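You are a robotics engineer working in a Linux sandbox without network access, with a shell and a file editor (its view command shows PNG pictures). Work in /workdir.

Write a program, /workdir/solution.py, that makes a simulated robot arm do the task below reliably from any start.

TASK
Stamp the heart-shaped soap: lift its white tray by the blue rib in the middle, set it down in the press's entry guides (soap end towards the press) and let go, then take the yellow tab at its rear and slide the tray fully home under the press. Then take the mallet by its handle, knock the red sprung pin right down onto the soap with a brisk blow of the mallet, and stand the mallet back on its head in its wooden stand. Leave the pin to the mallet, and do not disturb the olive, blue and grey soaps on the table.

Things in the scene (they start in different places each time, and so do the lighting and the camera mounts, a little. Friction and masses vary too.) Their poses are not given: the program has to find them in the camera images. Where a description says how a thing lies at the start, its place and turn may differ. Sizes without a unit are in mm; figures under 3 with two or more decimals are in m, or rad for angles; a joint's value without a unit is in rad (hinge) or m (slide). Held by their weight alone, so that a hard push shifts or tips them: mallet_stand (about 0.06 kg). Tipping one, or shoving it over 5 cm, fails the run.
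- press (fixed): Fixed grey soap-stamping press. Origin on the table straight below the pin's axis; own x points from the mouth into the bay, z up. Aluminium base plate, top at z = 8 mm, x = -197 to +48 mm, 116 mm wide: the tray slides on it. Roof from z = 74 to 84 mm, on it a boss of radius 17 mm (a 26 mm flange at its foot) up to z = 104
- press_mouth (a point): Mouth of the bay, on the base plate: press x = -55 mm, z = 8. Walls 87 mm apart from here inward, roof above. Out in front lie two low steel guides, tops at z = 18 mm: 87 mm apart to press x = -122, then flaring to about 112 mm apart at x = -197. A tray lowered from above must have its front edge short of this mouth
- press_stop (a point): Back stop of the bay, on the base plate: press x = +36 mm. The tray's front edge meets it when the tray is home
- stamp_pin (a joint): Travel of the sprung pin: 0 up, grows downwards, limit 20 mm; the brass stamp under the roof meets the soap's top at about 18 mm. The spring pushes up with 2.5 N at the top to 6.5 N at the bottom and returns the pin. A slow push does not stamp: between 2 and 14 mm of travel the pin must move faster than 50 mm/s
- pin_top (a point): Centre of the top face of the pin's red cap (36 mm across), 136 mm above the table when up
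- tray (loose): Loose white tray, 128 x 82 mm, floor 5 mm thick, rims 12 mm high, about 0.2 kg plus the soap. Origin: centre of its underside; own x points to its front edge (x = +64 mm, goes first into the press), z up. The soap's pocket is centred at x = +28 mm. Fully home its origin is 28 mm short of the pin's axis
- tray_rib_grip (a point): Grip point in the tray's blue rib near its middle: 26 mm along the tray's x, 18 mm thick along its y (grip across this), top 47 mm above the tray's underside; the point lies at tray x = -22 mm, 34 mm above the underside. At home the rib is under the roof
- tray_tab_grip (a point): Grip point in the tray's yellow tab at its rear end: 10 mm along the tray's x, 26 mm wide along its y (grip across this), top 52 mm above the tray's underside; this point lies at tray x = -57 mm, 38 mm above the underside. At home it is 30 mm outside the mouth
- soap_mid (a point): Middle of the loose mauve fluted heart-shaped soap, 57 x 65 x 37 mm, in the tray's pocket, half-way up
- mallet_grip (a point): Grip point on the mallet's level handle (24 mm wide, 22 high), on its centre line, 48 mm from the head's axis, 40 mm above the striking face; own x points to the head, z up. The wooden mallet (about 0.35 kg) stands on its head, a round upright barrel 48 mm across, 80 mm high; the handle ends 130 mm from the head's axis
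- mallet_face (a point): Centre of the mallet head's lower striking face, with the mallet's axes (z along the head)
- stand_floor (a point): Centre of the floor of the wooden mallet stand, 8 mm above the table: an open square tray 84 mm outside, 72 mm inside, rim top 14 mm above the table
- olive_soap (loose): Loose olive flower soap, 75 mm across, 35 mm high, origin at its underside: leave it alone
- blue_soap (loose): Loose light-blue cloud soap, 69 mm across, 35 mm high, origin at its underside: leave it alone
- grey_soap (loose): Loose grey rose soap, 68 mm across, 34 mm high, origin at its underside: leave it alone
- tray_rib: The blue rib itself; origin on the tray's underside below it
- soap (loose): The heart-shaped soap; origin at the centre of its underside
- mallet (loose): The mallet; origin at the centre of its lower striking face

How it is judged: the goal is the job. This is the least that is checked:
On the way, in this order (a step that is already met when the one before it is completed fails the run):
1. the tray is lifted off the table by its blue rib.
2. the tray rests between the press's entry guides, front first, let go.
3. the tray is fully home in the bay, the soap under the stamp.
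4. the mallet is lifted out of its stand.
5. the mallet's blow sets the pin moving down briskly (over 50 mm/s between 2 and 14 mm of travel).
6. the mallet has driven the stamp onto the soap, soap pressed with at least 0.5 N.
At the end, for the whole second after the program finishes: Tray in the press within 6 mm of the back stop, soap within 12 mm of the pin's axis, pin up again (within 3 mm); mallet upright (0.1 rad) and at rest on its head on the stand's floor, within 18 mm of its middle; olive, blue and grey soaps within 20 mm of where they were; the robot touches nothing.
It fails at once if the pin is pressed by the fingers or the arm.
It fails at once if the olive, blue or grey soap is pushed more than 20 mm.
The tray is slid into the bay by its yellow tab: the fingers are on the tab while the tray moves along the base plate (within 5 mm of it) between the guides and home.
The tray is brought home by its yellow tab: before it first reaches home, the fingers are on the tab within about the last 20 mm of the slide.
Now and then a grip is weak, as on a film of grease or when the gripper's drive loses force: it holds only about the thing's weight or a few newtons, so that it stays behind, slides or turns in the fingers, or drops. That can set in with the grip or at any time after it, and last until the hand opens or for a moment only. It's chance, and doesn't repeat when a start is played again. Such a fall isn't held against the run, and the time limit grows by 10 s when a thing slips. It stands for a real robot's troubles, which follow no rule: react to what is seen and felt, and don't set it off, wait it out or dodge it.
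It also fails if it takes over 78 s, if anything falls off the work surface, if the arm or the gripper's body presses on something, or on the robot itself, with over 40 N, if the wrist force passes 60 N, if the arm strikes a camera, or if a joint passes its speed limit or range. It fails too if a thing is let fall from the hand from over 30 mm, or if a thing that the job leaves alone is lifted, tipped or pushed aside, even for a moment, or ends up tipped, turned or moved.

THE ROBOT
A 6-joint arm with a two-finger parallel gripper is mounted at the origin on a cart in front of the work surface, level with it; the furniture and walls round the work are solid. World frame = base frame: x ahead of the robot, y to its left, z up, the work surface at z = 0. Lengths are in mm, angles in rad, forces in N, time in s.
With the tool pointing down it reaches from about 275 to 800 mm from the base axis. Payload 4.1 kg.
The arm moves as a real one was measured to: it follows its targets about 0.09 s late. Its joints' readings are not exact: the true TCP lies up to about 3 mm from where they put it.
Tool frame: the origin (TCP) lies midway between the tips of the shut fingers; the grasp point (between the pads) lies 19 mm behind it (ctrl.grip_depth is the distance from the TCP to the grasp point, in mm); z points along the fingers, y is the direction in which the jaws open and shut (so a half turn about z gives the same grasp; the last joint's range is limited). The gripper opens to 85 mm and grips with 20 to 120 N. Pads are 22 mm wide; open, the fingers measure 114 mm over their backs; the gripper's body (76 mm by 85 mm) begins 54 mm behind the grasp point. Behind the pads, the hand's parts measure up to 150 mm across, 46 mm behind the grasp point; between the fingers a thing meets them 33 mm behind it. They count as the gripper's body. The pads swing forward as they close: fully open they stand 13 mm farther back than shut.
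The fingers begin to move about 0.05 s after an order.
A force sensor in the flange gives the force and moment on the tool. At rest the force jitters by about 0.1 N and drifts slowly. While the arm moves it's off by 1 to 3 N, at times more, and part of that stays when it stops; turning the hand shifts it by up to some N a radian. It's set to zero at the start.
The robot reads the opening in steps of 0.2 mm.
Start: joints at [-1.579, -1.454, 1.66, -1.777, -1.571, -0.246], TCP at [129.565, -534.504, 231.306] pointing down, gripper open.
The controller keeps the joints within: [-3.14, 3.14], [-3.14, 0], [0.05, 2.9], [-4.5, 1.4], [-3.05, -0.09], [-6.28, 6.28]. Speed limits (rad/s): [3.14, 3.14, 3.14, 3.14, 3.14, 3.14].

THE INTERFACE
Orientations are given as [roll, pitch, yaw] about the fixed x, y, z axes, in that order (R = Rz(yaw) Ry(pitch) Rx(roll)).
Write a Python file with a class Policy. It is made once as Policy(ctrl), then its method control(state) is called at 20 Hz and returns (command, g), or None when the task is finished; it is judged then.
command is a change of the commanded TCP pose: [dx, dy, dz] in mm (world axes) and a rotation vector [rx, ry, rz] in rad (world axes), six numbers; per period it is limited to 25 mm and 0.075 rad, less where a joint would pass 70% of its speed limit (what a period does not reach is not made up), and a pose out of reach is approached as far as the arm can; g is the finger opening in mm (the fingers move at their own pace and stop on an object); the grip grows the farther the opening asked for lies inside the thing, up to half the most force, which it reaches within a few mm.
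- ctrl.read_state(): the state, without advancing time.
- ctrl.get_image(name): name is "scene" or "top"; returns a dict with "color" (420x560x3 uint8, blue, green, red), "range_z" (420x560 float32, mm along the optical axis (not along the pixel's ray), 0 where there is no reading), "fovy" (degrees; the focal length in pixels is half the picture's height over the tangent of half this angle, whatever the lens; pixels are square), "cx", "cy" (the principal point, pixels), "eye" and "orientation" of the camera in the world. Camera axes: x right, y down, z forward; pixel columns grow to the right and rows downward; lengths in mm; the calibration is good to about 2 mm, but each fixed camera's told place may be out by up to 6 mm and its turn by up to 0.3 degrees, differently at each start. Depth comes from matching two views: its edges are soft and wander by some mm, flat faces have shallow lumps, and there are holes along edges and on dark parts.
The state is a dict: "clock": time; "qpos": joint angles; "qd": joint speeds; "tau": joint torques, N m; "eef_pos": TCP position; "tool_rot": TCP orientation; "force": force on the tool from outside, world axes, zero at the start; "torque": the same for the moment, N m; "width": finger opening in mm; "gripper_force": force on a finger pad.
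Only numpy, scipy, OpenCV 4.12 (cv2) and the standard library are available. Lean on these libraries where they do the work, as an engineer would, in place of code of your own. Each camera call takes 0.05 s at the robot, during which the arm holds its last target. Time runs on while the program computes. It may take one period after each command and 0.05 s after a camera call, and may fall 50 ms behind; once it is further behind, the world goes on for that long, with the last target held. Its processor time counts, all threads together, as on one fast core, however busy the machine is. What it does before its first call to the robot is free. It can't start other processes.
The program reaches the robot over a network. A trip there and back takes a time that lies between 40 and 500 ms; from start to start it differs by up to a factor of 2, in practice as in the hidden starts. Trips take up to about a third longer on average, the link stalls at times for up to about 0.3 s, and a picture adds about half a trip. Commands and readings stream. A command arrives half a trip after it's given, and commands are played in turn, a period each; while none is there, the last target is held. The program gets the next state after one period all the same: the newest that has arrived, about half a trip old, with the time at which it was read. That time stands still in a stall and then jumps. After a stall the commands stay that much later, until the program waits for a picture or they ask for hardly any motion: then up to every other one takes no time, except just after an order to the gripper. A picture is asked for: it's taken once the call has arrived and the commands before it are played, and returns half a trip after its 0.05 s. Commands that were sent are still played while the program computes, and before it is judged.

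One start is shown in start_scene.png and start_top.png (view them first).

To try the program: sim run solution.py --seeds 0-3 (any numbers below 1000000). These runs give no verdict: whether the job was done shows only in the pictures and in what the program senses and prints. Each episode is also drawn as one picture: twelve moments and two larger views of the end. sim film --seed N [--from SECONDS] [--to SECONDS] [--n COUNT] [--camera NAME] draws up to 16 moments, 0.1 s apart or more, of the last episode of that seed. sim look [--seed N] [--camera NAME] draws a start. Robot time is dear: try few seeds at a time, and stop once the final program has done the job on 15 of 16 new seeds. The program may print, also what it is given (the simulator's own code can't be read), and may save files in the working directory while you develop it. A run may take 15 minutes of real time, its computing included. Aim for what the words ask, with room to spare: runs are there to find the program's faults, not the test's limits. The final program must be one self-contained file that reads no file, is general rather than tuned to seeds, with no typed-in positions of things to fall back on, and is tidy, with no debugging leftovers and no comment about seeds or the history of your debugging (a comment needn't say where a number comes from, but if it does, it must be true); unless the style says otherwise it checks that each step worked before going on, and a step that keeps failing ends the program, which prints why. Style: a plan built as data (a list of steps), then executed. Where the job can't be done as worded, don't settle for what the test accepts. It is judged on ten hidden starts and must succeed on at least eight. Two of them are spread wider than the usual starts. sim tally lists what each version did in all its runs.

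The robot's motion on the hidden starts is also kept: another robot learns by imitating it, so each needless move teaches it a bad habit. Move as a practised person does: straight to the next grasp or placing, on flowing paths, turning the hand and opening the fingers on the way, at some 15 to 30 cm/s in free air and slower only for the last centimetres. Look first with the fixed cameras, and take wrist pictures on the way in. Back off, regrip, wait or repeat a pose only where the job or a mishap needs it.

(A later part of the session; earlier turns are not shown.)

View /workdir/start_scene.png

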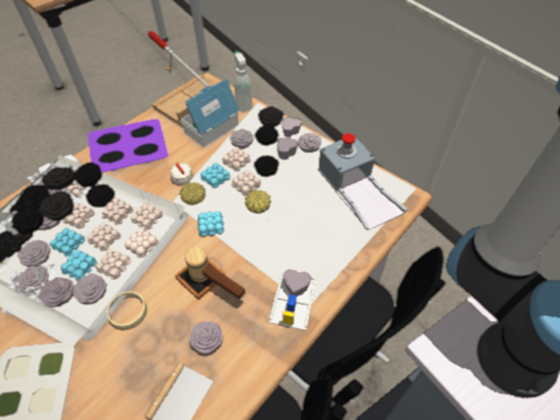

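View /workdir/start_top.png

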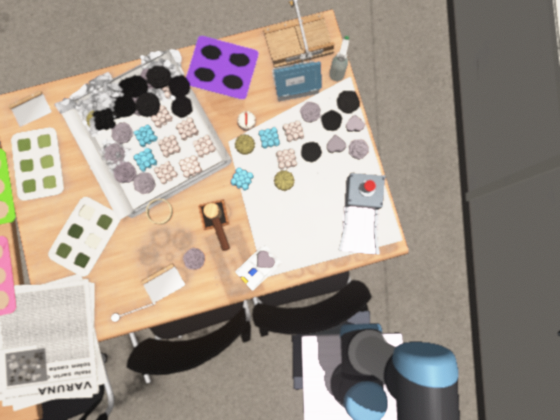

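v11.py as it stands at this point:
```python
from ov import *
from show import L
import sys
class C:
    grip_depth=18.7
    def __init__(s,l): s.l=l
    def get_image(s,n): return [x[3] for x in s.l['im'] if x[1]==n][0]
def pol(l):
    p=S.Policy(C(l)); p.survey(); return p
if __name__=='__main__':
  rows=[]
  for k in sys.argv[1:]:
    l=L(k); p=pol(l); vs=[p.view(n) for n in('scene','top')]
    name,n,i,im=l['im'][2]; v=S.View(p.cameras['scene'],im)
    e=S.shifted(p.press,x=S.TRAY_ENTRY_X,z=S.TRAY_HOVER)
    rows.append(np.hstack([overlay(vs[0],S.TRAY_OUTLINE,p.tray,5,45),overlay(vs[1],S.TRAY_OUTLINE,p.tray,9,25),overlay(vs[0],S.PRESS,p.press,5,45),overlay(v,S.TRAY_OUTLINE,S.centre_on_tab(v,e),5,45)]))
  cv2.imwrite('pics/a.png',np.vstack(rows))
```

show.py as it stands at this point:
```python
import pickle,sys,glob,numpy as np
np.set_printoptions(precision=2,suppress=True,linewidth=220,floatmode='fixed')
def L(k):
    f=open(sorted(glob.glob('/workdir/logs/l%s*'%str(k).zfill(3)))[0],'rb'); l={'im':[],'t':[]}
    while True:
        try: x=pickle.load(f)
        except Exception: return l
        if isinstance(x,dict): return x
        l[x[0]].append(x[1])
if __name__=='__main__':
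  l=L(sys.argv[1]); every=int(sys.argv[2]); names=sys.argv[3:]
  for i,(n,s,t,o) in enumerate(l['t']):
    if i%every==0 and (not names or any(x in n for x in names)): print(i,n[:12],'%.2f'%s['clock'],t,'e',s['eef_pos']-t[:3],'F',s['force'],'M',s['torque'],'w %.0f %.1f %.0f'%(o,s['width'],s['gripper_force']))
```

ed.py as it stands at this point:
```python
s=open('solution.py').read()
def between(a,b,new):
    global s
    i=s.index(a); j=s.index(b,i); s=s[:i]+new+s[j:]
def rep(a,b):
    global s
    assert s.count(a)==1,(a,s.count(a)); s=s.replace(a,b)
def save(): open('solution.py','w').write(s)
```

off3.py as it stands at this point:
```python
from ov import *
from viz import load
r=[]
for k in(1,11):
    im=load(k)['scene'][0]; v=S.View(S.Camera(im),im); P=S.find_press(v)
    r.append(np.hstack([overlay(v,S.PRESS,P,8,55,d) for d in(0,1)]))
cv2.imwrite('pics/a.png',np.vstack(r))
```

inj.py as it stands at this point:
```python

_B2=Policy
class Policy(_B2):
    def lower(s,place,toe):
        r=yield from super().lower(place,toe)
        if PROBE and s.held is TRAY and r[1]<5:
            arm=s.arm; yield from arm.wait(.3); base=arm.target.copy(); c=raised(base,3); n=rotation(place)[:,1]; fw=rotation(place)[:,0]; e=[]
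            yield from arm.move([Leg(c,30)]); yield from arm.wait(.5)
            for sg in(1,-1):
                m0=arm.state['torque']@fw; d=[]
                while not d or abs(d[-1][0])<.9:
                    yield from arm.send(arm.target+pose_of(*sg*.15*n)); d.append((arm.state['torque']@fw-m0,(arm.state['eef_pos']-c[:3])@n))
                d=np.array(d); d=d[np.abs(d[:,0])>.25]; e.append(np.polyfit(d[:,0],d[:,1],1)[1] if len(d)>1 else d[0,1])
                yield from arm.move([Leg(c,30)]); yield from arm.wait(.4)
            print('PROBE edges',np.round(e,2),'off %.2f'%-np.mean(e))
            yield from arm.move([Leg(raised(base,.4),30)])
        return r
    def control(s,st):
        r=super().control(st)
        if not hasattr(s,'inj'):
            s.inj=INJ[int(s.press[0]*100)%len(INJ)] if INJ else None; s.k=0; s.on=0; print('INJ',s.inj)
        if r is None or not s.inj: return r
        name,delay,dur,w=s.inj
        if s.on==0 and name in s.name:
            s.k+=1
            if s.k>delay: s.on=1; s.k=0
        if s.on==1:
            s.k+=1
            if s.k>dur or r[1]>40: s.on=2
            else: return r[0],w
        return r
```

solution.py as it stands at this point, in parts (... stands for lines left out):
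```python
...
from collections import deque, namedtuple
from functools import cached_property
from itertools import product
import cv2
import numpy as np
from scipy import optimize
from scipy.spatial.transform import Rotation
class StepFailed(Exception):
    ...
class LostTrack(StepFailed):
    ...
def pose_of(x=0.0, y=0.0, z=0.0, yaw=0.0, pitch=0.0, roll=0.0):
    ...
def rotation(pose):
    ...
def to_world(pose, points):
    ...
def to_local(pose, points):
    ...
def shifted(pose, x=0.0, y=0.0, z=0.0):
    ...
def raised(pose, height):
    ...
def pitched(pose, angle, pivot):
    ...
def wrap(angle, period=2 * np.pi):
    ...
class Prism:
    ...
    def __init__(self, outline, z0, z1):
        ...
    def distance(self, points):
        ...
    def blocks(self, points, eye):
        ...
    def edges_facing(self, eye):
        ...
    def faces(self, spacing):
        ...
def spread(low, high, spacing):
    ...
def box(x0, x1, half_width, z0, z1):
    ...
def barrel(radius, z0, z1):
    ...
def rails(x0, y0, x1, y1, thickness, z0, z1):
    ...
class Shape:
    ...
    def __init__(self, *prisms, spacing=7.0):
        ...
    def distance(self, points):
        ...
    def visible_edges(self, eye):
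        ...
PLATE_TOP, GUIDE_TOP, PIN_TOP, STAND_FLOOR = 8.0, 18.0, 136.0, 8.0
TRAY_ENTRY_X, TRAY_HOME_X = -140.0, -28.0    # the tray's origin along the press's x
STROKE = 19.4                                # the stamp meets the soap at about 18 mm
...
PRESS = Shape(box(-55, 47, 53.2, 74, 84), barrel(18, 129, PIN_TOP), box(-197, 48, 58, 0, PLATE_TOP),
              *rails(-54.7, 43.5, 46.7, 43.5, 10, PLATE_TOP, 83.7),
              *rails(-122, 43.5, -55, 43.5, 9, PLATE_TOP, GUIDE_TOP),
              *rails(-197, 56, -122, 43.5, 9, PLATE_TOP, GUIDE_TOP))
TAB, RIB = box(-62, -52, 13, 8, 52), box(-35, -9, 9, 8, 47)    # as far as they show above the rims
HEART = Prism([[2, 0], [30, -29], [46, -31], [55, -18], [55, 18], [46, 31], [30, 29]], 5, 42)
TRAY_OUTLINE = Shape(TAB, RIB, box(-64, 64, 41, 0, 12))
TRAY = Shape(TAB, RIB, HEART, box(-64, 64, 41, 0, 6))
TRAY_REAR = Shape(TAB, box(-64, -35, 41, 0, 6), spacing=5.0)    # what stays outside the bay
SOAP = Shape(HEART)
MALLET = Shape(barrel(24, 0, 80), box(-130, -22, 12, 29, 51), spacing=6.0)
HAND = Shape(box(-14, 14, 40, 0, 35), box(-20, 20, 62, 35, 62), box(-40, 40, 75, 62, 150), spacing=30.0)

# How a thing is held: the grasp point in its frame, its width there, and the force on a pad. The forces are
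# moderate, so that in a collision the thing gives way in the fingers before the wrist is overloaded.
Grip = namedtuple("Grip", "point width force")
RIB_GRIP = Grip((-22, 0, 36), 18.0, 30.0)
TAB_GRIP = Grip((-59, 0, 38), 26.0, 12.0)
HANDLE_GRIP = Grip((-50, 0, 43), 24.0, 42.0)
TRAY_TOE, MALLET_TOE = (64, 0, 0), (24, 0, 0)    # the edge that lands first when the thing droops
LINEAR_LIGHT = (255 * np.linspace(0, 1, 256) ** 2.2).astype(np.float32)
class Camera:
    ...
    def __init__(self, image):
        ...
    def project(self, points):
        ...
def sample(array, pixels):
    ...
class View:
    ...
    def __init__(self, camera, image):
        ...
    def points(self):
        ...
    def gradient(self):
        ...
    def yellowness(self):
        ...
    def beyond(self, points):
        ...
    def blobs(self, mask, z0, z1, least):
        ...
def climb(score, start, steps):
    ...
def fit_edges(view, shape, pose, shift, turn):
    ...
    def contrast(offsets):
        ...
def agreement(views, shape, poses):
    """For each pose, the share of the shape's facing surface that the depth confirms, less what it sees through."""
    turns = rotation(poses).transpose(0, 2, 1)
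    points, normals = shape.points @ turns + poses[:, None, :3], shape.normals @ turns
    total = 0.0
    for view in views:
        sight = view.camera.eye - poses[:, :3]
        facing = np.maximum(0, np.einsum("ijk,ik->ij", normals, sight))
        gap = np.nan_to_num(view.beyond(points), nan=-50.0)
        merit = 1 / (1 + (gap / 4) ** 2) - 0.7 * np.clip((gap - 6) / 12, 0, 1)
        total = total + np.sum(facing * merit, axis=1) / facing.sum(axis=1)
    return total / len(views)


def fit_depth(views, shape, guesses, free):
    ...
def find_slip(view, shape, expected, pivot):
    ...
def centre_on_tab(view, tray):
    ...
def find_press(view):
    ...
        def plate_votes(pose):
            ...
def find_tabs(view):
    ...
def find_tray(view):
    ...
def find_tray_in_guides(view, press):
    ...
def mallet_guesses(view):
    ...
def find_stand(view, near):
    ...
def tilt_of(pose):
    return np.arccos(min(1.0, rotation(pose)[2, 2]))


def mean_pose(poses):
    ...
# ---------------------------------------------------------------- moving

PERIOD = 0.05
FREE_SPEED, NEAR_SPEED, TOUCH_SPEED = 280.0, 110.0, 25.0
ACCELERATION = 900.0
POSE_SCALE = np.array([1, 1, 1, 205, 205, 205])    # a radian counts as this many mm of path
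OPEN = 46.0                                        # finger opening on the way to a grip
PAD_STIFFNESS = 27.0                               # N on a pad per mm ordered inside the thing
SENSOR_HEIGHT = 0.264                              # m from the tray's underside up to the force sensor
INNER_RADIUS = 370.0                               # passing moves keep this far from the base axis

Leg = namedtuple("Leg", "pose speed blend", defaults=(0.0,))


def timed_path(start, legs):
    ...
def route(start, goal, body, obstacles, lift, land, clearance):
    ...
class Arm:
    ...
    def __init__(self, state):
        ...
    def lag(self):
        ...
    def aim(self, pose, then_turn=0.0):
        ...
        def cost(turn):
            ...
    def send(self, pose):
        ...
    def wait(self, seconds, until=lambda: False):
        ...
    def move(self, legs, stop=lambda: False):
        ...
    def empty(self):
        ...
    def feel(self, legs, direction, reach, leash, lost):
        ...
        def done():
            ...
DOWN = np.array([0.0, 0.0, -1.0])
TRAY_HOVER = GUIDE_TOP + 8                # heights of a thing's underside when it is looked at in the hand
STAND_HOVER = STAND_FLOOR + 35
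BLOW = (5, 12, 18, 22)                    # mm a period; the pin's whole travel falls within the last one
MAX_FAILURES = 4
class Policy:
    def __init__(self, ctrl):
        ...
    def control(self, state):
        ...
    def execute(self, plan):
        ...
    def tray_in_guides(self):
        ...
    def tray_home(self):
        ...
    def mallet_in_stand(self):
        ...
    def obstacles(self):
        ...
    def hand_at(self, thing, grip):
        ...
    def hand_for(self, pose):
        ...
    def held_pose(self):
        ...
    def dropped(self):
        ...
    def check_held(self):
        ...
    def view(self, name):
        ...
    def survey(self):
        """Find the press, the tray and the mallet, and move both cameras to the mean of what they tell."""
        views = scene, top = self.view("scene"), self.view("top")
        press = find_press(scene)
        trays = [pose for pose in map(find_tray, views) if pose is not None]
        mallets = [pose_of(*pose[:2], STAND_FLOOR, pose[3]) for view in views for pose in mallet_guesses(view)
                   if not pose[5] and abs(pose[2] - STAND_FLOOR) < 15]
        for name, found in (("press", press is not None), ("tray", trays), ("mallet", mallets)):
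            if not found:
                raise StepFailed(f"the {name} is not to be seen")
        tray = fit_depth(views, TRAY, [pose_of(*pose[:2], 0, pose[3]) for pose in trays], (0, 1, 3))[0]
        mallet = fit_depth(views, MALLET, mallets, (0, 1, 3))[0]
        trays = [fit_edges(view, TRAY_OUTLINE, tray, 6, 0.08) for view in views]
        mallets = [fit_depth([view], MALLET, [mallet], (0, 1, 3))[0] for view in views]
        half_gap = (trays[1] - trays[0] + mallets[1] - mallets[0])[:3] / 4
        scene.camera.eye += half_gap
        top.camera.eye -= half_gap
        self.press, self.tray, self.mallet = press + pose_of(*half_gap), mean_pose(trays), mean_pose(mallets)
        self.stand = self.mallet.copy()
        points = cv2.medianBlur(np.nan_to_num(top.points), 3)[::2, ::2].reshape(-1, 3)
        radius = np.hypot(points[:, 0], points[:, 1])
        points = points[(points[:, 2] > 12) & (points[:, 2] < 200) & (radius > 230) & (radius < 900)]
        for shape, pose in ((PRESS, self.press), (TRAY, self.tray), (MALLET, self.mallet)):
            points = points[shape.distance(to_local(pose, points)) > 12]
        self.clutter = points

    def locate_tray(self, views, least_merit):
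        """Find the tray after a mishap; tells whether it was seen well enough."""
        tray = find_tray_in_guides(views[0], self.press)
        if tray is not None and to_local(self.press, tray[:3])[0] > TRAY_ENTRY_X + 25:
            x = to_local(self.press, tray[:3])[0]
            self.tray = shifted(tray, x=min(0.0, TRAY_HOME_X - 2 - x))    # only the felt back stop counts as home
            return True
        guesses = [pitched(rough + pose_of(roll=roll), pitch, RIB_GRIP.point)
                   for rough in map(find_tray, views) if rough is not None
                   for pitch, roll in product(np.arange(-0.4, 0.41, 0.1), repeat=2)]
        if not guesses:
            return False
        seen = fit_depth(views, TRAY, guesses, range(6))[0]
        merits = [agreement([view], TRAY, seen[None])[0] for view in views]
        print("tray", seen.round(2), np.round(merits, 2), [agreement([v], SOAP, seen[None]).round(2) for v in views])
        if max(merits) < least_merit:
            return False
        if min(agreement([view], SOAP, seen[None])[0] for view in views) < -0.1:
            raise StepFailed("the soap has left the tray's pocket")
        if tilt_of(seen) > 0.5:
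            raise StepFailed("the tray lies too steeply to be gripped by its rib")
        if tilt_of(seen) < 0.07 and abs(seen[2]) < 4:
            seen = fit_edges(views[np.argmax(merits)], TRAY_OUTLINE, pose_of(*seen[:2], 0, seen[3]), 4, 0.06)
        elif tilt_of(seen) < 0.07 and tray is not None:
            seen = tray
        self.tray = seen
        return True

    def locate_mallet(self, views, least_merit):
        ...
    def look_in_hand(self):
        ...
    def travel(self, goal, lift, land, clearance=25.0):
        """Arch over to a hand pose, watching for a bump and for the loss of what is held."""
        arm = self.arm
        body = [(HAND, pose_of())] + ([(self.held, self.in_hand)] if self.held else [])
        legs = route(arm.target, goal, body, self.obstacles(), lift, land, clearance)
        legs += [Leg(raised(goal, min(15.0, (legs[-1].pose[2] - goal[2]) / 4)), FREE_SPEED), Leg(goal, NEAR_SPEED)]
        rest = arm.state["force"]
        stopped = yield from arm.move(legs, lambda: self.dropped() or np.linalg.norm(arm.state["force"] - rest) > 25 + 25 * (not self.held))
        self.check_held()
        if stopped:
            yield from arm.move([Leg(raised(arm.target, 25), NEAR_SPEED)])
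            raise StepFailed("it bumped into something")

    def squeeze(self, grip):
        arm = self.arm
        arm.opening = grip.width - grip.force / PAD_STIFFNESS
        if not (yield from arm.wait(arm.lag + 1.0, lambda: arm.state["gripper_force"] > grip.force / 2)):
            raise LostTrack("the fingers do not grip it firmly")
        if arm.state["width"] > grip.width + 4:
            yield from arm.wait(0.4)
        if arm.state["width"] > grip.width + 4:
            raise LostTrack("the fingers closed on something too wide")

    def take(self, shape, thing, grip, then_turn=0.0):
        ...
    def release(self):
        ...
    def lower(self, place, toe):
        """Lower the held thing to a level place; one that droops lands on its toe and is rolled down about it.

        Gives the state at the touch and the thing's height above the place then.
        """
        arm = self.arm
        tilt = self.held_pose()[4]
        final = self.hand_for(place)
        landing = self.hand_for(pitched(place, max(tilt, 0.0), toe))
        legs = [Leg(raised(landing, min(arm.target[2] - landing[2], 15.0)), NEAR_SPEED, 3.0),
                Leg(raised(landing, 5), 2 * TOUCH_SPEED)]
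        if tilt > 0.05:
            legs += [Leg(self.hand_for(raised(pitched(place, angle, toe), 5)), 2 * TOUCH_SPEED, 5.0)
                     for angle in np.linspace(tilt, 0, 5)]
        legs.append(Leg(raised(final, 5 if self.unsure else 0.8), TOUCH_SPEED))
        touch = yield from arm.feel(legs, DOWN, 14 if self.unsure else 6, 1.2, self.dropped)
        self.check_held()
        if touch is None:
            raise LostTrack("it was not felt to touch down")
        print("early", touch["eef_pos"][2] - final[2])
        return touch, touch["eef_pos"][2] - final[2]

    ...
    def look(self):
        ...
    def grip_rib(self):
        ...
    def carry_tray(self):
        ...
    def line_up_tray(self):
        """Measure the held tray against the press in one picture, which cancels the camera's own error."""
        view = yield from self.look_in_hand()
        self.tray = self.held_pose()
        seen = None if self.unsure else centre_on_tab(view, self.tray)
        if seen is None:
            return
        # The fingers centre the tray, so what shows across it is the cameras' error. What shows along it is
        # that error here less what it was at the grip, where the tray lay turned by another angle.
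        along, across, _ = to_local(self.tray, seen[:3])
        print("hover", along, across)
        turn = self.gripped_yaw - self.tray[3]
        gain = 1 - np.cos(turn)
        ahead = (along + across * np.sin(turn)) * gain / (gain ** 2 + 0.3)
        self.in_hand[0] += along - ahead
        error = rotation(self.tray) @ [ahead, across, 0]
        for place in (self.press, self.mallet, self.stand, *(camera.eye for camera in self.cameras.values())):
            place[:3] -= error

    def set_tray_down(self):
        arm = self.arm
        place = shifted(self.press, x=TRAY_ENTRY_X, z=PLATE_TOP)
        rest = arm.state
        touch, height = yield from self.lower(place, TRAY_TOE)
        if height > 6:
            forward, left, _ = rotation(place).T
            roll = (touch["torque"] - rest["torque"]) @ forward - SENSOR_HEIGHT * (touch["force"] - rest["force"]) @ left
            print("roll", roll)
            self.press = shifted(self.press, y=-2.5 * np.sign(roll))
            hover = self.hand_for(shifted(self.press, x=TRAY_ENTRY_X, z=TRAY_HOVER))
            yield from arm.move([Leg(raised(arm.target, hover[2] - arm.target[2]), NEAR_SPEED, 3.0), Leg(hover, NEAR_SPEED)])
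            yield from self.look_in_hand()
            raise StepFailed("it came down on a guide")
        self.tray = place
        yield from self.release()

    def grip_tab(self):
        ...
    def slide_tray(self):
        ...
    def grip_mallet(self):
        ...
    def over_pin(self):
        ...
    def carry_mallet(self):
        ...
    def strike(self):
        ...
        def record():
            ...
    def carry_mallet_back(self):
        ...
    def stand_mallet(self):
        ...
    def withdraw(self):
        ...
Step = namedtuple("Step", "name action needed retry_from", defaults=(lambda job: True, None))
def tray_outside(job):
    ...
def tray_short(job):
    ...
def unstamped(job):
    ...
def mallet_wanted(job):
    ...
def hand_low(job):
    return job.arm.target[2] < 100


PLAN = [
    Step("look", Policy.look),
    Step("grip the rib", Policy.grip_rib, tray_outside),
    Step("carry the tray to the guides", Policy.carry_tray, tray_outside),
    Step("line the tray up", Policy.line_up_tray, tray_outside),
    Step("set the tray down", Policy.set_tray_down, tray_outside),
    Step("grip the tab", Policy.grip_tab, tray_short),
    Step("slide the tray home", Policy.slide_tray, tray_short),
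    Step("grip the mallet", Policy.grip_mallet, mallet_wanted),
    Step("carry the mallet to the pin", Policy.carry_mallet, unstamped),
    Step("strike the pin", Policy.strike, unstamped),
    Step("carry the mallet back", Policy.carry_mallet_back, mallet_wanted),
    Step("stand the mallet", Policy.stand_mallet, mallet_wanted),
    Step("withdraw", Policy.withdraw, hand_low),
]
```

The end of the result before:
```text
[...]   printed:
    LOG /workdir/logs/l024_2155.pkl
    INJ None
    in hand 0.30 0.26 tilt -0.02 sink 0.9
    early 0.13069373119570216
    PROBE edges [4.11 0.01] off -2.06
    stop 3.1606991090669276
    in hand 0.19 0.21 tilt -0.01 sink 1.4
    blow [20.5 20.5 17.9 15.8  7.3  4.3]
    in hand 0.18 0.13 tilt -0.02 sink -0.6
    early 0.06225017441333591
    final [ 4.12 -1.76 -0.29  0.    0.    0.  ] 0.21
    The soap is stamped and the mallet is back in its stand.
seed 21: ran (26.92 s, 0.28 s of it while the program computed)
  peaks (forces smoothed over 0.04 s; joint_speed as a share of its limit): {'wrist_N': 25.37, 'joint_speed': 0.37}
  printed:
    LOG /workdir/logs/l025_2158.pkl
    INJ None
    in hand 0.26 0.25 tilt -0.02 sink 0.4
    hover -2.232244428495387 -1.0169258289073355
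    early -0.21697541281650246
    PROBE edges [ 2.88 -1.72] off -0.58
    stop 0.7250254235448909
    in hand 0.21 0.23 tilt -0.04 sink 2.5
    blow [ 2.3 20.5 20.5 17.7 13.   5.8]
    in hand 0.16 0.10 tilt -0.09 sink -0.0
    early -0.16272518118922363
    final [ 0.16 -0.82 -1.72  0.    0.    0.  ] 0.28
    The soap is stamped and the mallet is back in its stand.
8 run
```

```bash
cd /workdir; ls logs | tail -9; cat > v14.py <<'E'
from v11 import *
np.set_printoptions(precision=2,suppress=True,linewidth=220)
img=np.full((800,1600,3),255,np.uint8)
for j,k in enumerate(['001','002','019_2098','018','022','023','024','025']):
    l=L(k); p=pol(l); fw,n,_=S.rotation(p.press).T
    T=[(s,t) for nm,s,t,o in l['t'] if ('set the tray' in nm or nm=='probe') and 26.8<s['eef_pos'][2]<29 and 26.8<t[2]<29]
    y=np.array([s['eef_pos']@n for s,t in T]); y-=np.median(y[5:12]); M=np.array([s['torque']@fw for s,t in T]); M-=np.median(M)
    Mz=np.array([s['torque'][2] for s,t in T]); Mz-=np.median(Mz)
    ox,oy=200+400*(j%4),200+400*(j//4)
    for g in range(-6,7): cv2.line(img,(ox+g*30,oy-150),(ox+g*30,oy+150),(220,220,220) if g else (0,0,0),1)
    cv2.putText(img,k,(ox-180,oy-160),0,.7,(0,0,0))
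    for a,b,c in zip(y,M,Mz): cv2.circle(img,(int(ox+a*30),int(oy-b*80)),2,(255,0,0),-1); cv2.circle(img,(int(ox+a*30),int(oy-c*250)),1,(0,0,255),-1)
cv2.imwrite('pics/a.png',img)
E
python3 v14.py; python3 show.py 019_2095 3 slide | cut -c1-175 | head -30; python3 show.py 021 2 "carry the tray" "line" "set the"| cut -c1-175 | head -44
```

View /workdir/pics/a.png

```text
l017_1890.pkl
l018_2097.pkl
l019_2095.pkl
l019_2098.pkl
l021_2104.pkl
l022_2139.pkl
l023_2142.pkl
l024_2155.pkl
l025_2158.pkl
300 slide the tr 15.83 [399.25 125.31  27.30  -0.03   0.00   0.00] e [-4.09  0.15  0.04] F [-0.77  0.20  2.08] M [0.06 0.15 0.02] w 26 25.8 12
303 slide the tr 15.98 [418.46 124.71  27.30  -0.03   0.00   0.00] e [-20.98   0.71  -0.02] F [-2.52  1.05  0.86] M [ 0.11  0.43 -0.00] w 26 25.8 12
306 slide the tr 16.13 [439.95 124.05  27.30  -0.03   0.00   0.00] e [-26.71   0.88   0.03] F [-1.59  0.84 -0.46] M [0.08 0.15 0.02] w 26 25.8 12
309 slide the tr 16.28 [461.44 123.39  27.30  -0.03   0.00   0.00] e [-26.84   0.88   0.02] F [-0.93  1.22  0.52] M [0.10 0.19 0.02] w 26 25.8 12
312 slide the tr 16.43 [482.94 122.73  27.30  -0.03   0.00   0.00] e [-26.79   0.86   0.06] F [-0.96  0.27  1.58] M [0.11 0.22 0.01] w 26 25.8 12
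315 slide the tr 16.58 [499.93 122.20  27.30  -0.03   0.00   0.00] e [-22.27   0.71   0.09] F [-1.80  0.98  2.04] M [-0.01  0.28  0.02] w 26 25.8 12
318 slide the tr 16.73 [504.19 122.07  27.30  -0.03   0.00   0.00] e [-7.62  0.22  0.13] F [-0.21  0.44  3.09] M [0.04 0.12 0.00] w 26 25.8 12
321 slide the tr 16.88 [506.08 122.01  27.30  -0.03   0.00   0.00] e [-2.69  0.05  0.17] F [-2.03 -0.78  5.06] M [-0.10  0.42  0.01] w 26 25.8 12
324 slide the tr 17.03 [507.36 121.97  27.30  -0.03   0.00   0.00] e [-1.31 -0.02  0.20] F [-1.53  0.16  4.55] M [-0.14  0.41  0.04] w 26 25.8 12
327 slide the tr 17.18 [508.81 121.93  27.30  -0.03   0.00   0.00] e [-1.66  0.00  0.20] F [-1.60  0.01  4.48] M [-0.17  0.43  0.05] w 26 25.8 12
330 slide the tr 17.33 [510.25 121.88  27.30  -0.03   0.00   0.00] e [-1.67  0.00  0.23] F [-1.97  0.39  3.85] M [-0.17  0.45  0.04] w 26 25.8 12
333 slide the tr 17.48 [511.69 121.84  27.30  -0.03   0.00   0.00] e [-1.68 -0.00  0.21] F [-2.04 -0.32  4.50] M [-0.18  0.43  0.05] w 26 25.8 12
336 slide the tr 17.63 [513.08 121.80  27.30  -0.03   0.00   0.00] e [-1.64 -0.02  0.20] F [-2.06 -0.39  4.13] M [-0.19  0.45  0.04] w 26 25.8 12
387 slide the tr 20.44 [501.44 123.49  27.30  -0.03   0.00   0.00] e [ 0.65 -0.02  0.91] F [-14.78 -38.45  23.92] M [-10.43   3.58  -0.48] w 26 26.0 20
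390 slide the tr 20.59 [504.12 122.07  27.30  -0.03   0.00   0.00] e [-2.04  0.45  0.79] F [ -3.97 -14.52  11.10] M [-4.05  1.01 -0.20] w 26 25.8 12
393 slide the tr 20.74 [506.08 122.01  27.30  -0.03   0.00   0.00] e [-2.35  0.01  0.65] F [-3.17  1.16 10.08] M [-0.12  0.72 -0.06] w 26 25.8 11
396 slide the tr 20.89 [507.52 121.97  27.30  -0.03   0.00   0.00] e [-1.66  0.02  0.51] F [-13.47  -0.10  17.51] M [-0.33  3.24 -0.03] w 26 25.8 12
399 slide the tr 21.04 [508.34 121.94  27.30  -0.03   0.00   0.00] e [-1.80  0.04  0.17] F [-16.31  -1.02  14.65] M [-0.40  4.06 -0.04] w 26 25.8 13
402 slide the tr 21.19 [508.97 121.92  27.30  -0.03   0.00   0.00] e [-1.80  0.02 -0.11] F [-17.95  -1.08  12.83] M [-0.44  4.41 -0.01] w 26 25.8 13
405 slide the tr 21.34 [509.45 121.91  27.30  -0.03   0.00   0.00] e [-1.80  0.02 -0.28] F [-18.57  -0.92  11.21] M [-0.43  4.59 -0.00] w 26 25.8 13
408 slide the tr 21.49 [509.71 121.90  27.30  -0.03   0.00   0.00] e [-1.71  0.02 -0.40] F [-21.59  -1.20  13.47] M [-0.46  5.43 -0.04] w 46 25.8 13
411 slide the tr 21.64 [509.71 121.90  27.30  -0.03   0.00   0.00] e [-0.52  0.05 -0.16] F [0.89 1.30 0.11] M [ 0.02 -0.12  0.01] w 46 30.6 0
82 carry the tr 4.70 [484.55 222.51  18.40   0.99   0.00   0.00] e [ 0.17 -0.01 -0.96] F [ 0.11 -0.95  4.44] M [-0.15  0.19  0.04] w 17 17.5 30
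84 carry the tr 4.79 [484.51 222.29  27.09   0.99   0.00   0.00] e [ 0.21  0.21 -9.64] F [ 1.16 -0.72  1.87] M [-0.01 -0.08  0.02] w 17 17.5 31
86 carry the tr 4.90 [483.93 218.88  43.65   0.98   0.00   0.00] e [  0.29   3.53 -24.93] F [ 1.83  0.05 -3.35] M [-0.04  0.11 -0.02] w 17 17.5 31
88 carry the tr 5.00 [482.02 207.67  59.26   0.92   0.00   0.00] e [  1.98  14.27 -32.28] F [ 1.16  0.84 -3.60] M [ 0.01  0.07 -0.02] w 17 17.5 31
90 carry the tr 5.10 [479.03 190.12  68.99   0.83   0.00   0.00] e [  4.51  28.17 -26.37] F [ 1.55  1.30 -2.07] M [ 0.09  0.09 -0.04] w 17 17.5 31
92 carry the tr 5.19 [476.00 172.28  78.18   0.74   0.00   0.00] e [  6.16  36.37 -21.27] F [ 1.45  0.13 -1.21] M [ 0.18  0.09 -0.05] w 17 17.5 31
94 carry the tr 5.29 [472.96 154.44  87.37   0.65   0.00   0.00] e [  6.36  37.73 -19.71] F [ 0.82 -0.27 -1.84] M [ 0.01  0.18 -0.03] w 17 17.5 30
96 carry the tr 5.40 [469.92 136.61  96.55   0.56   0.00   0.00] e [  6.12  36.28 -18.86] F [ 1.83  0.49 -0.79] M [ 0.01  0.14 -0.08] w 17 17.5 30
98 carry the tr 5.49 [466.88 118.77 105.74   0.47   0.00   0.00] e [  6.36  37.75 -19.64] F [ 2.48 -0.07 -2.51] M [-0.01  0.12 -0.05] w 17 17.5 30
100 carry the tr 5.59 [463.84 100.93 114.93   0.37   0.00   0.00] e [  6.36  37.75 -19.66] F [ 1.72 -0.25 -1.69] M [-0.02  0.14 -0.08] w 17 17.5 30
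102 carry the tr 5.70 [461.06  84.59 123.20   0.29   0.00   0.00] e [  5.87  34.77 -17.96] F [ 1.83 -0.54 -2.23] M [ 0.04  0.13 -0.07] w 17 17.5 30
104 carry the tr 5.80 [459.14  73.32 126.30   0.23   0.00   0.00] e [  4.76  28.25 -11.90] F [ 1.94 -0.61 -2.64] M [-0.03  0.16 -0.09] w 17 17.5 30
106 carry the tr 5.89 [457.24  62.18 122.04   0.18   0.00   0.00] e [ 4.19 24.56 -0.19] F [ 2.82 -1.45 -2.08] M [-0.08  0.16 -0.09] w 17 17.5 30
108 carry the tr 5.92 [454.99  48.95 106.88   0.11   0.00   0.00] e [ 5.71 33.26 16.91] F [ 2.12 -2.32 -0.89] M [-0.09  0.15 -0.07] w 17 17.5 30
110 carry the tr 6.10 [452.54  34.59  89.02   0.04   0.00   0.00] e [ 5.71 34.05 36.35] F [ 1.57 -0.81 -2.69] M [-0.08  0.15 -0.06] w 17 17.5 30
112 carry the tr 6.20 [450.56  22.95  74.55  -0.02   0.00   0.00] e [ 7.46 44.15 50.12] F [ 2.05  1.19 -1.06] M [ 0.41  0.10 -0.04] w 17 17.5 30
114 carry the tr 6.30 [449.71  17.97  60.70  -0.05   0.00   0.00] e [ 6.92 39.15 55.53] F [ 2.33 -0.66 -0.76] M [ 0.14  0.12 -0.07] w 17 17.5 30
116 carry the tr 6.39 [449.70  17.93  47.66  -0.05   0.00   0.00] e [ 4.66 26.72 53.68] F [ 2.17 -1.41 -2.25] M [ 0.09  0.18 -0.11] w 17 17.5 30
118 carry the tr 6.50 [449.70  17.93  43.30  -0.05   0.00   0.00] e [ 1.93 12.14 39.78] F [ 1.30 -2.55 -3.24] M [-0.02  0.16 -0.10] w 17 17.5 30
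120 line the tra 6.60 [449.70  17.93  43.30  -0.05   0.00   0.00] e [ 0.38  2.94 26.06] F [ 2.38 -2.30 -2.49] M [-0.12  0.16 -0.09] w 17 17.5 30
122 set the tray 6.70 [449.69  17.22  42.63  -0.05   0.00   0.00] e [-0.11  0.88 12.45] F [ 1.40 -2.53 -3.65] M [ 0.05  0.17 -0.10] w 17 17.5 30
124 set the tray 7.07 [449.64  14.78  37.40  -0.05   0.00   0.00] e [-0.18  3.04  5.68] F [ 1.84 -3.32 -2.76] M [-0.34  0.32 -0.21] w 17 17.5 30
126 set the tray 7.17 [449.64  14.77  32.75  -0.05   0.00   0.00] e [-0.02  2.15  9.32] F [ 2.02 -1.66 -1.96] M [ 0.16  0.14 -0.09] w 17 17.5 30
128 set the tray 7.27 [449.64  14.77  29.17  -0.05   0.00   0.00] e [-0.14  0.34  8.36] F [ 1.72 -1.51 -3.04] M [ 0.00  0.15 -0.09] w 17 17.5 30
130 set the tray 7.36 [449.64  14.77  29.07  -0.05   0.00   0.00] e [-0.10  0.04  4.15] F [ 0.35 -1.25  5.15] M [ 0.14  0.04 -0.07] w 17 17.5 31
132 set the tray 7.46 [449.64  14.77  37.26  -0.05   0.00   0.00] e [ 0.25 -0.06 -7.38] F [ 0.64 -1.99  5.03] M [ 0.14  0.02 -0.11] w 17 17.5 31
134 set the tray 7.57 [449.71  16.21  43.20  -0.05   0.00   0.00] e [ -0.06  -1.43 -13.36] F [ 2.65 -1.85 -3.36] M [ 0.08  0.08 -0.10] w 17 17.5 30
136 set the tray 7.67 [449.76  17.27  43.30  -0.05   0.00   0.00] e [-0.46 -2.39 -6.79] F [ 2.54 -1.82 -2.02] M [ 0.09  0.16 -0.09] w 17 17.5 30
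138 set the tray 7.77 [449.76  17.27  43.30  -0.05   0.00   0.00] e [-0.01 -1.15 -0.98] F [ 1.87 -1.53 -0.99] M [ 0.12  0.09 -0.09] w 17 17.5 30
140 set the tray 8.03 [449.76  17.27  39.64  -0.05   0.00   0.00] e [-0.19  0.05  3.48] F [ 1.76 -1.13 -2.13] M [ 0.08  0.12 -0.06] w 17 17.5 30
142 set the tray 8.12 [449.76  17.27  34.74  -0.05   0.00   0.00] e [-0.14  0.04  8.05] F [ 1.54 -1.53 -1.66] M [ 0.11  0.14 -0.08] w 17 17.5 30
144 set the tray 8.22 [449.76  17.27  30.30  -0.05   0.00   0.00] e [-0.06  0.02  9.25] F [ 1.91 -1.78 -1.80] M [ 0.10  0.13 -0.10] w 17 17.5 30
146 set the tray 8.32 [449.76  17.27  27.95  -0.05   0.00   0.00] e [-0.17  0.05  6.81] F [ 1.80 -1.98 -2.25] M [ 0.08  0.16 -0.11] w 17 17.5 30
148 set the tray 8.43 [449.76  17.27  26.10  -0.05   0.00   0.00] e [-0.25  0.05  4.42] F [ 1.72 -1.87 -2.65] M [ 0.10  0.15 -0.08] w 17 17.5 30
150 set the tray 8.53 [449.76  17.27  26.10  -0.05   0.00   0.00] e [ 0.17 -0.03  2.10] F [ 0.03 -1.26  6.20] M [ 0.15 -0.02 -0.08] w 17 17.5 31
152 set the tray 8.62 [449.76  17.27  26.10  -0.05   0.00   0.00] e [ 0.55 -0.12  0.87] F [-3.19 -0.82 20.42] M [ 0.42  0.97 -0.08] w 17 17.5 33
154 set the tray 8.72 [449.76  17.27  26.10  -0.05   0.00   0.00] e [ 0.73 -0.14  0.87] F [-3.56 -0.45 19.94] M [ 0.43  1.04 -0.05] w 17 17.5 33
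156 set the tray 8.82 [449.76  17.27  26.93  -0.05   0.00   0.00] e [ 0.74 -0.16  0.04] F [-3.55 -0.60 19.19] M [ 0.40  1.03 -0.07] w 17 17.5 33
158 set the tray 8.93 [449.76  17.27  29.10  -0.05   0.00   0.00] e [ 0.75 -0.15 -2.11] F [-3.00 -0.97 18.60] M [ 0.40  0.97 -0.06] w 17 17.5 33
160 set the tray 9.03 [449.76  17.27  29.10  -0.05   0.00   0.00] e [ 0.33 -0.06 -1.66] F [ 2.46 -1.86  0.10] M [ 0.12 -0.25 -0.07] w 17 17.5 31
162 set the tray 9.12 [449.76  17.27  29.10  -0.05   0.00   0.00] e [-0.12  0.04 -0.49] F [ 2.12 -1.85 -1.72] M [ 0.12  0.16 -0.09] w 17 17.5 30
164 set the tray 9.22 [449.76  17.27  29.10  -0.05   0.00   0.00] e [-0.13  0.03 -0.16] F [ 2.18 -1.31 -1.92] M [ 0.08  0.16 -0.09] w 17 17.5 30
166 set the tray 9.32 [449.76  17.27  29.10  -0.05   0.00   0.00] e [-0.19  0.04 -0.18] F [ 2.36 -1.31 -1.89] M [ 0.11  0.13 -0.09] w 17 17.5 30
168 set the tray 9.43 [449.76  17.27  29.10  -0.05   0.00   0.00] e [-0.18  0.05 -0.17] F [ 1.93 -1.41 -1.54] M [ 0.09  0.15 -0.10] w 17 17.5 30
numpy/_core/fromnumeric.py:3860: RuntimeWarning: Mean of empty slice.
  return _methods._mean(a, axis=axis, dtype=dtype,
numpy/_core/_methods.py:144: RuntimeWarning: invalid value encountered in scalar divide
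  ret = ret.dtype.type(ret / rcount)
```

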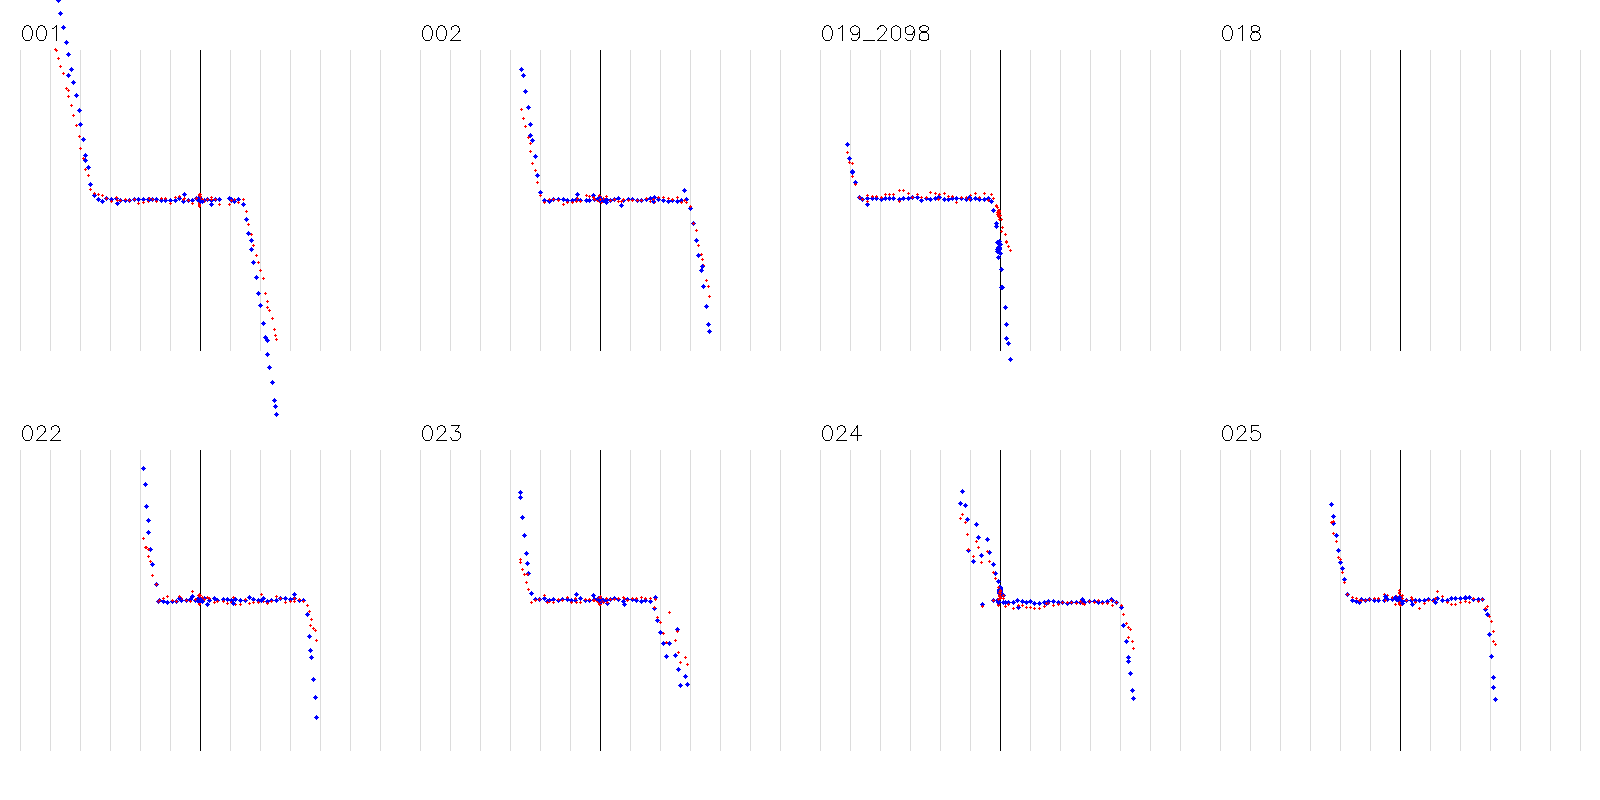

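```bash
cd /workdir; python3 - <<'E'
from ed import *
between("# How a thing is held","TRAY_TOE",'''# How a thing is held: the grasp point in its frame, its width there, and how far inside it the fingers are
# ordered. The full force squares the tray in the pads; a lighter one lets a thing give way in a collision
# before the wrist is overloaded. A mm of squeeze makes about 27 N, up to 60 N.
Grip = namedtuple("Grip", "point width squeeze")
RIB_GRIP = Grip((-22, 0, 36), 18.0, 8.0)
TAB_GRIP = Grip((-59, 0, 38), 26.0, 0.45)
HANDLE_GRIP = Grip((-50, 0, 43), 24.0, 1.6)
EASED_SQUEEZE = 0.6
''')
rep("PAD_STIFFNESS = 27.0                               # N on a pad per mm ordered inside the thing\n","")
rep("grip.width - grip.force / PAD_STIFFNESS","grip.width - grip.squeeze")
rep('''> grip.force / 2)):''','''> min(40, 14 * grip.squeeze))):''')
rep("    return total / len(views)","    return total / len(views) + np.minimum(0, points[..., 2].min(axis=1) + 3) / 20    # nothing sinks into the table")
rep("    return np.arccos(min(1.0, rotation(pose)[2, 2]))","    return np.hypot(*wrap(pose[4:]))")
rep("> 25 + 25 * (not self.held))","> 22)")
rep('''        self.press, self.tray, self.mallet = press + pose_of(*half_gap), mean_pose(trays), mean_pose(mallets)
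''','''        self.press, self.tray, self.mallet = press + pose_of(*half_gap), mean_pose(trays), mean_pose(mallets)
        self.mallet[3] = mean_pose([self.mallet] + [fit_edges(view, MALLET, self.mallet, 2, 0.06) for view in views])[3]
''')
rep('''        error = rotation(self.tray) @ [ahead, across, 0]
        for place in (self.press, self.mallet, self.stand, *(camera.eye for camera in self.cameras.values())):
            place[:3] -= error
''','''        self.correct_cameras(rotation(self.tray) @ [ahead, across, 0])
''')
rep("    def locate_tray(",'''    def correct_cameras(self, error):
        """Take an error, found against the arm, out of the cameras' places and of all that they have placed."""
        for place in (self.press, self.mallet, self.stand, *(camera.eye for camera in self.cameras.values())):
            place[:3] -= error

    def locate_tray(''')
between("        rest = arm.state\n","        self.tray = place",'''        rest = arm.state
        arm.opening = RIB_GRIP.width - EASED_SQUEEZE
        touch, height = yield from self.lower(place, TRAY_TOE)
        if height > 6:
            forward, left, _ = rotation(place).T
            roll = (touch["torque"] - rest["torque"]) @ forward - SENSOR_HEIGHT * (touch["force"] - rest["force"]) @ left
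            print("roll", roll)
            if abs(roll) > 0.15:
                self.correct_cameras(2.2 * np.sign(roll) * left)
            hover = self.hand_for(shifted(self.press, x=TRAY_ENTRY_X, z=TRAY_HOVER))
            yield from arm.move([Leg(raised(arm.target, hover[2] - arm.target[2]), NEAR_SPEED, 3.0), Leg(hover, NEAR_SPEED)])
            yield from self.look_in_hand()
            raise StepFailed("it came down on a guide")
''')
between("        tray = find_tray_in_guides(views[0]","        guesses = [pitched(rough",'''        inside = find_tray_in_guides(views[0], self.press)
        if inside is not None:
            x = min(to_local(self.press, inside[:3])[0], TRAY_HOME_X - 2)    # only the felt back stop counts as home
            inside = shifted(self.press, x=x, z=PLATE_TOP)
            if x > TRAY_ENTRY_X + 25:
                self.tray = inside
                return True
''')
rep('''        elif tilt_of(seen) < 0.07 and tray is not None:
            seen = tray
''','''        elif tilt_of(seen) < 0.07 and inside is not None and np.linalg.norm((seen - inside)[:3]) < 8:
            seen = inside
''')
rep("Leg(raised(final, 5 if self.unsure else 0.8), TOUCH_SPEED)","Leg(raised(final, 5 if self.unsure else 0.6), TOUCH_SPEED)")
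save()
s=open('inj.py').read()
s=s.replace("while not d or abs(d[-1][0])<.9:","while len(d)<8 or abs(d[-1][0])<.6:").replace("d=d[np.abs(d[:,0])>.25]; e.append(np.polyfit(d[:,0],d[:,1],1)[1] if len(d)>1 else d[0,1])","e.append(d[np.abs(d[:,0])<.15][-1,1])").replace("yield from arm.move([Leg(c,30)]); yield from arm.wait(.4)","yield from arm.move([Leg(c,30)]); yield from arm.wait(.7)")
open('inj.py','w').write(s)
E
cat > mk.sh <<'E'
(cat solution.py; echo "PROBE=$1; INJ=$2"; cat inj.py devtail.py) > dev.py
E
sh mk.sh True "[]"; sim run dev.py --seeds 14-17 | grep -v drawn; sim run dev.py --seeds 7-8 | grep -v drawn
```

```text
seed 14: ran (34.93 s, 0.47 s of it while the program computed)
  peaks (forces smoothed over 0.04 s; joint_speed as a share of its limit): {'wrist_N': 23.86, 'joint_speed': 0.31}
  printed:
    LOG /workdir/logs/l028_2293.pkl
    INJ None
    in hand 0.22 0.24 tilt -0.03 sink 0.3
    hover -12.149668809179081 5.443553652564678
    early -0.2398382154348937
    PROBE edges [ 3.65 -1.05] off -1.30
    stop -1.041433335462457
    in hand 0.25 0.30 tilt 0.03 sink 5.5
    slipped [ 4.71733241  0.69815876 -7.00200865  0.          0.03114702  0.        ]
    in hand 0.27 0.22 tilt 0.00 sink -1.7
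    early -2.7599633858305523
    'withdraw' failed: the mallet had slipped in the fingers and must be gripped afresh.
    mallet [ 3.6486e+02  2.7186e+02  6.9700e+00  3.0000e-01 -1.0000e-02  1.0000e-02] [0.47 0.07] None [3.69340937e+02 2.77410741e+02 8.00000000e+00 2.94692107e-01
     0.00000000e+00 0.00000000e+00]
    in hand 0.30 0.31 tilt 0.01 sink 2.7
    blow [20.2 20.2 18.1 15.9  7.6  4.2]
    in hand 0.29 0.21 tilt -0.02 sink 1.4
    early -0.09093749412869556
    final [ 2.22 -0.62 -1.49  0.    0.    0.  ] 0.38
    The soap is stamped and the mallet is back in its stand.
seed 15: ran (30.82 s, 0.45 s of it while the program computed)
  peaks (forces smoothed over 0.04 s; joint_speed as a share of its limit): {'wrist_N': 20.78, 'joint_speed': 0.46}
  printed:
    LOG /workdir/logs/l026_2294.pkl
    INJ None
    in hand 0.33 0.29 tilt 0.02 sink -0.3
    hover -7.046811790987974 -5.593509929061461
    early -0.07938420755325026
    PROBE edges [-0.01 -0.1 ] off 0.05
    stop 0.6711082801330663
    in hand 0.24 0.26 tilt -0.05 sink -0.4
    blow [15.6 15.6 16.1 15.2  8.   4.4]
    in hand 0.21 0.22 tilt -0.02 sink -0.1
    early -0.1108425776025328
    final [ 0.82  0.73 -0.63  0.    0.    0.  ] 0.34
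    The soap is stamped and the mallet is back in its stand.
seed 16: ran (28.36 s, 0.42 s of it while the program computed)
  peaks (forces smoothed over 0.04 s; joint_speed as a share of its limit): {'wrist_N': 42.89, 'joint_speed': 0.29}
  printed:
    LOG /workdir/logs/l029_2296.pkl
    INJ None
    in hand 0.23 0.25 tilt 0.12 sink 4.6
    hover -2.9561874827440917 -1.4549520293426648
    early 12.548237825935797
    roll 0.21293067289676273
    in hand 0.28 0.23 tilt 0.09 sink 4.4
    'set the tray down' failed: it came down on a guide.
    early 14.444094502372376
    roll -0.4592116389132346
    in hand 0.28 0.26 tilt -0.04 sink 4.8
    'set the tray down' failed: it came down on a guide.
    early 3.7226296899814457
    PROBE edges [ 2.9  -1.88] off -0.51
    stop -1.527871126736412
    in hand 0.32 0.28 tilt -0.01 sink 2.2
    blow [22.9 22.9 19.9 19.6 11.6  3.7]
    in hand 0.36 0.33 tilt -0.01 sink 1.3
    early -0.07758672972833836
    final [ 1.2  -1.89 -1.12  0.    0.    0.  ] 0.5
    The soap is stamped and the mallet is back in its stand.
seed 17: ran (27.09 s, 0.33 s of it while the program computed)
  peaks (forces smoothed over 0.04 s; joint_speed as a share of its limit): {'wrist_N': 26.08, 'joint_speed': 0.3}
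  printed:
    LOG /workdir/logs/l027_2298.pkl
    INJ None
    in hand 0.29 0.30 tilt -0.04 sink 0.7
    hover -0.48737652276126137 3.955563521825093
    early 0.004779914930544749
    PROBE edges [ 3.93 -0.52] off -1.71
    stop -1.0789081246793102
    in hand 0.28 0.28 tilt -0.01 sink 1.9
    blow [14.6 14.6 17.7 16.7  8.9  5. ]
    in hand 0.15 0.14 tilt -0.07 sink -0.8
    early -0.09478537275793997
    final [ 0.94 -0.01 -1.22  0.    0.    0.  ] 0.27
    The soap is stamped and the mallet is back in its stand.
4 run
seed 7: ran (27.84 s, 0.31 s of it while the program computed)
  peaks (forces smoothed over 0.04 s; joint_speed as a share of its limit): {'wrist_N': 25.54, 'joint_speed': 0.3}
  printed:
    LOG /workdir/logs/l030_2368.pkl
    INJ None
    in hand 0.18 0.25 tilt 0.04 sink 2.0
    hover -10.145195707925538 0.33616880107709346
    early 1.0464596839296085
    PROBE edges [ 3.56 -1.18] off -1.19
    stop 0.27406334944473143
    in hand 0.13 0.13 tilt -0.06 sink -0.3
    blow [22.1 22.1 19.2 17.   7.8  3.6]
    in hand 0.15 0.15 tilt -0.01 sink 1.2
    early 0.1323770696191744
    final [ 2.69 -2.82 -1.88  0.    0.    0.  ] 0.31
    The soap is stamped and the mallet is back in its stand.
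seed 8: ran (32.08 s, 0.4 s of it while the program computed)
  peaks (forces smoothed over 0.04 s; joint_speed as a share of its limit): {'wrist_N': 26.08, 'joint_speed': 0.3}
  printed:
    LOG /workdir/logs/l031_2371.pkl
    INJ None
    'carry the tray to the guides' failed: it slipped out of the fingers.
    tray [ 4.0238e+02  3.5260e+02 -3.9000e-01  1.5300e+00  1.0000e-02 -2.0000e-02] [0.52 0.45] [array([0.59]), array([0.59])]
    in hand 0.32 0.30 tilt -0.02 sink 1.5
    hover 0.40883605085193037 -0.22187341807827432
    early -0.12394367616089141
    PROBE edges [ 2.79 -2.15] off -0.32
    stop -0.37099981240917806
    in hand 0.14 0.14 tilt -0.06 sink 0.3
    blow [12.1 12.1 16.1 14.3  7.5  4.9]
    in hand 0.18 0.18 tilt -0.01 sink 0.5
    early -0.11365230495125189
    final [-1.82 -0.4  -0.96  0.    0.    0.  ] 0.4
    The soap is stamped and the mallet is back in its stand.
2 run
```

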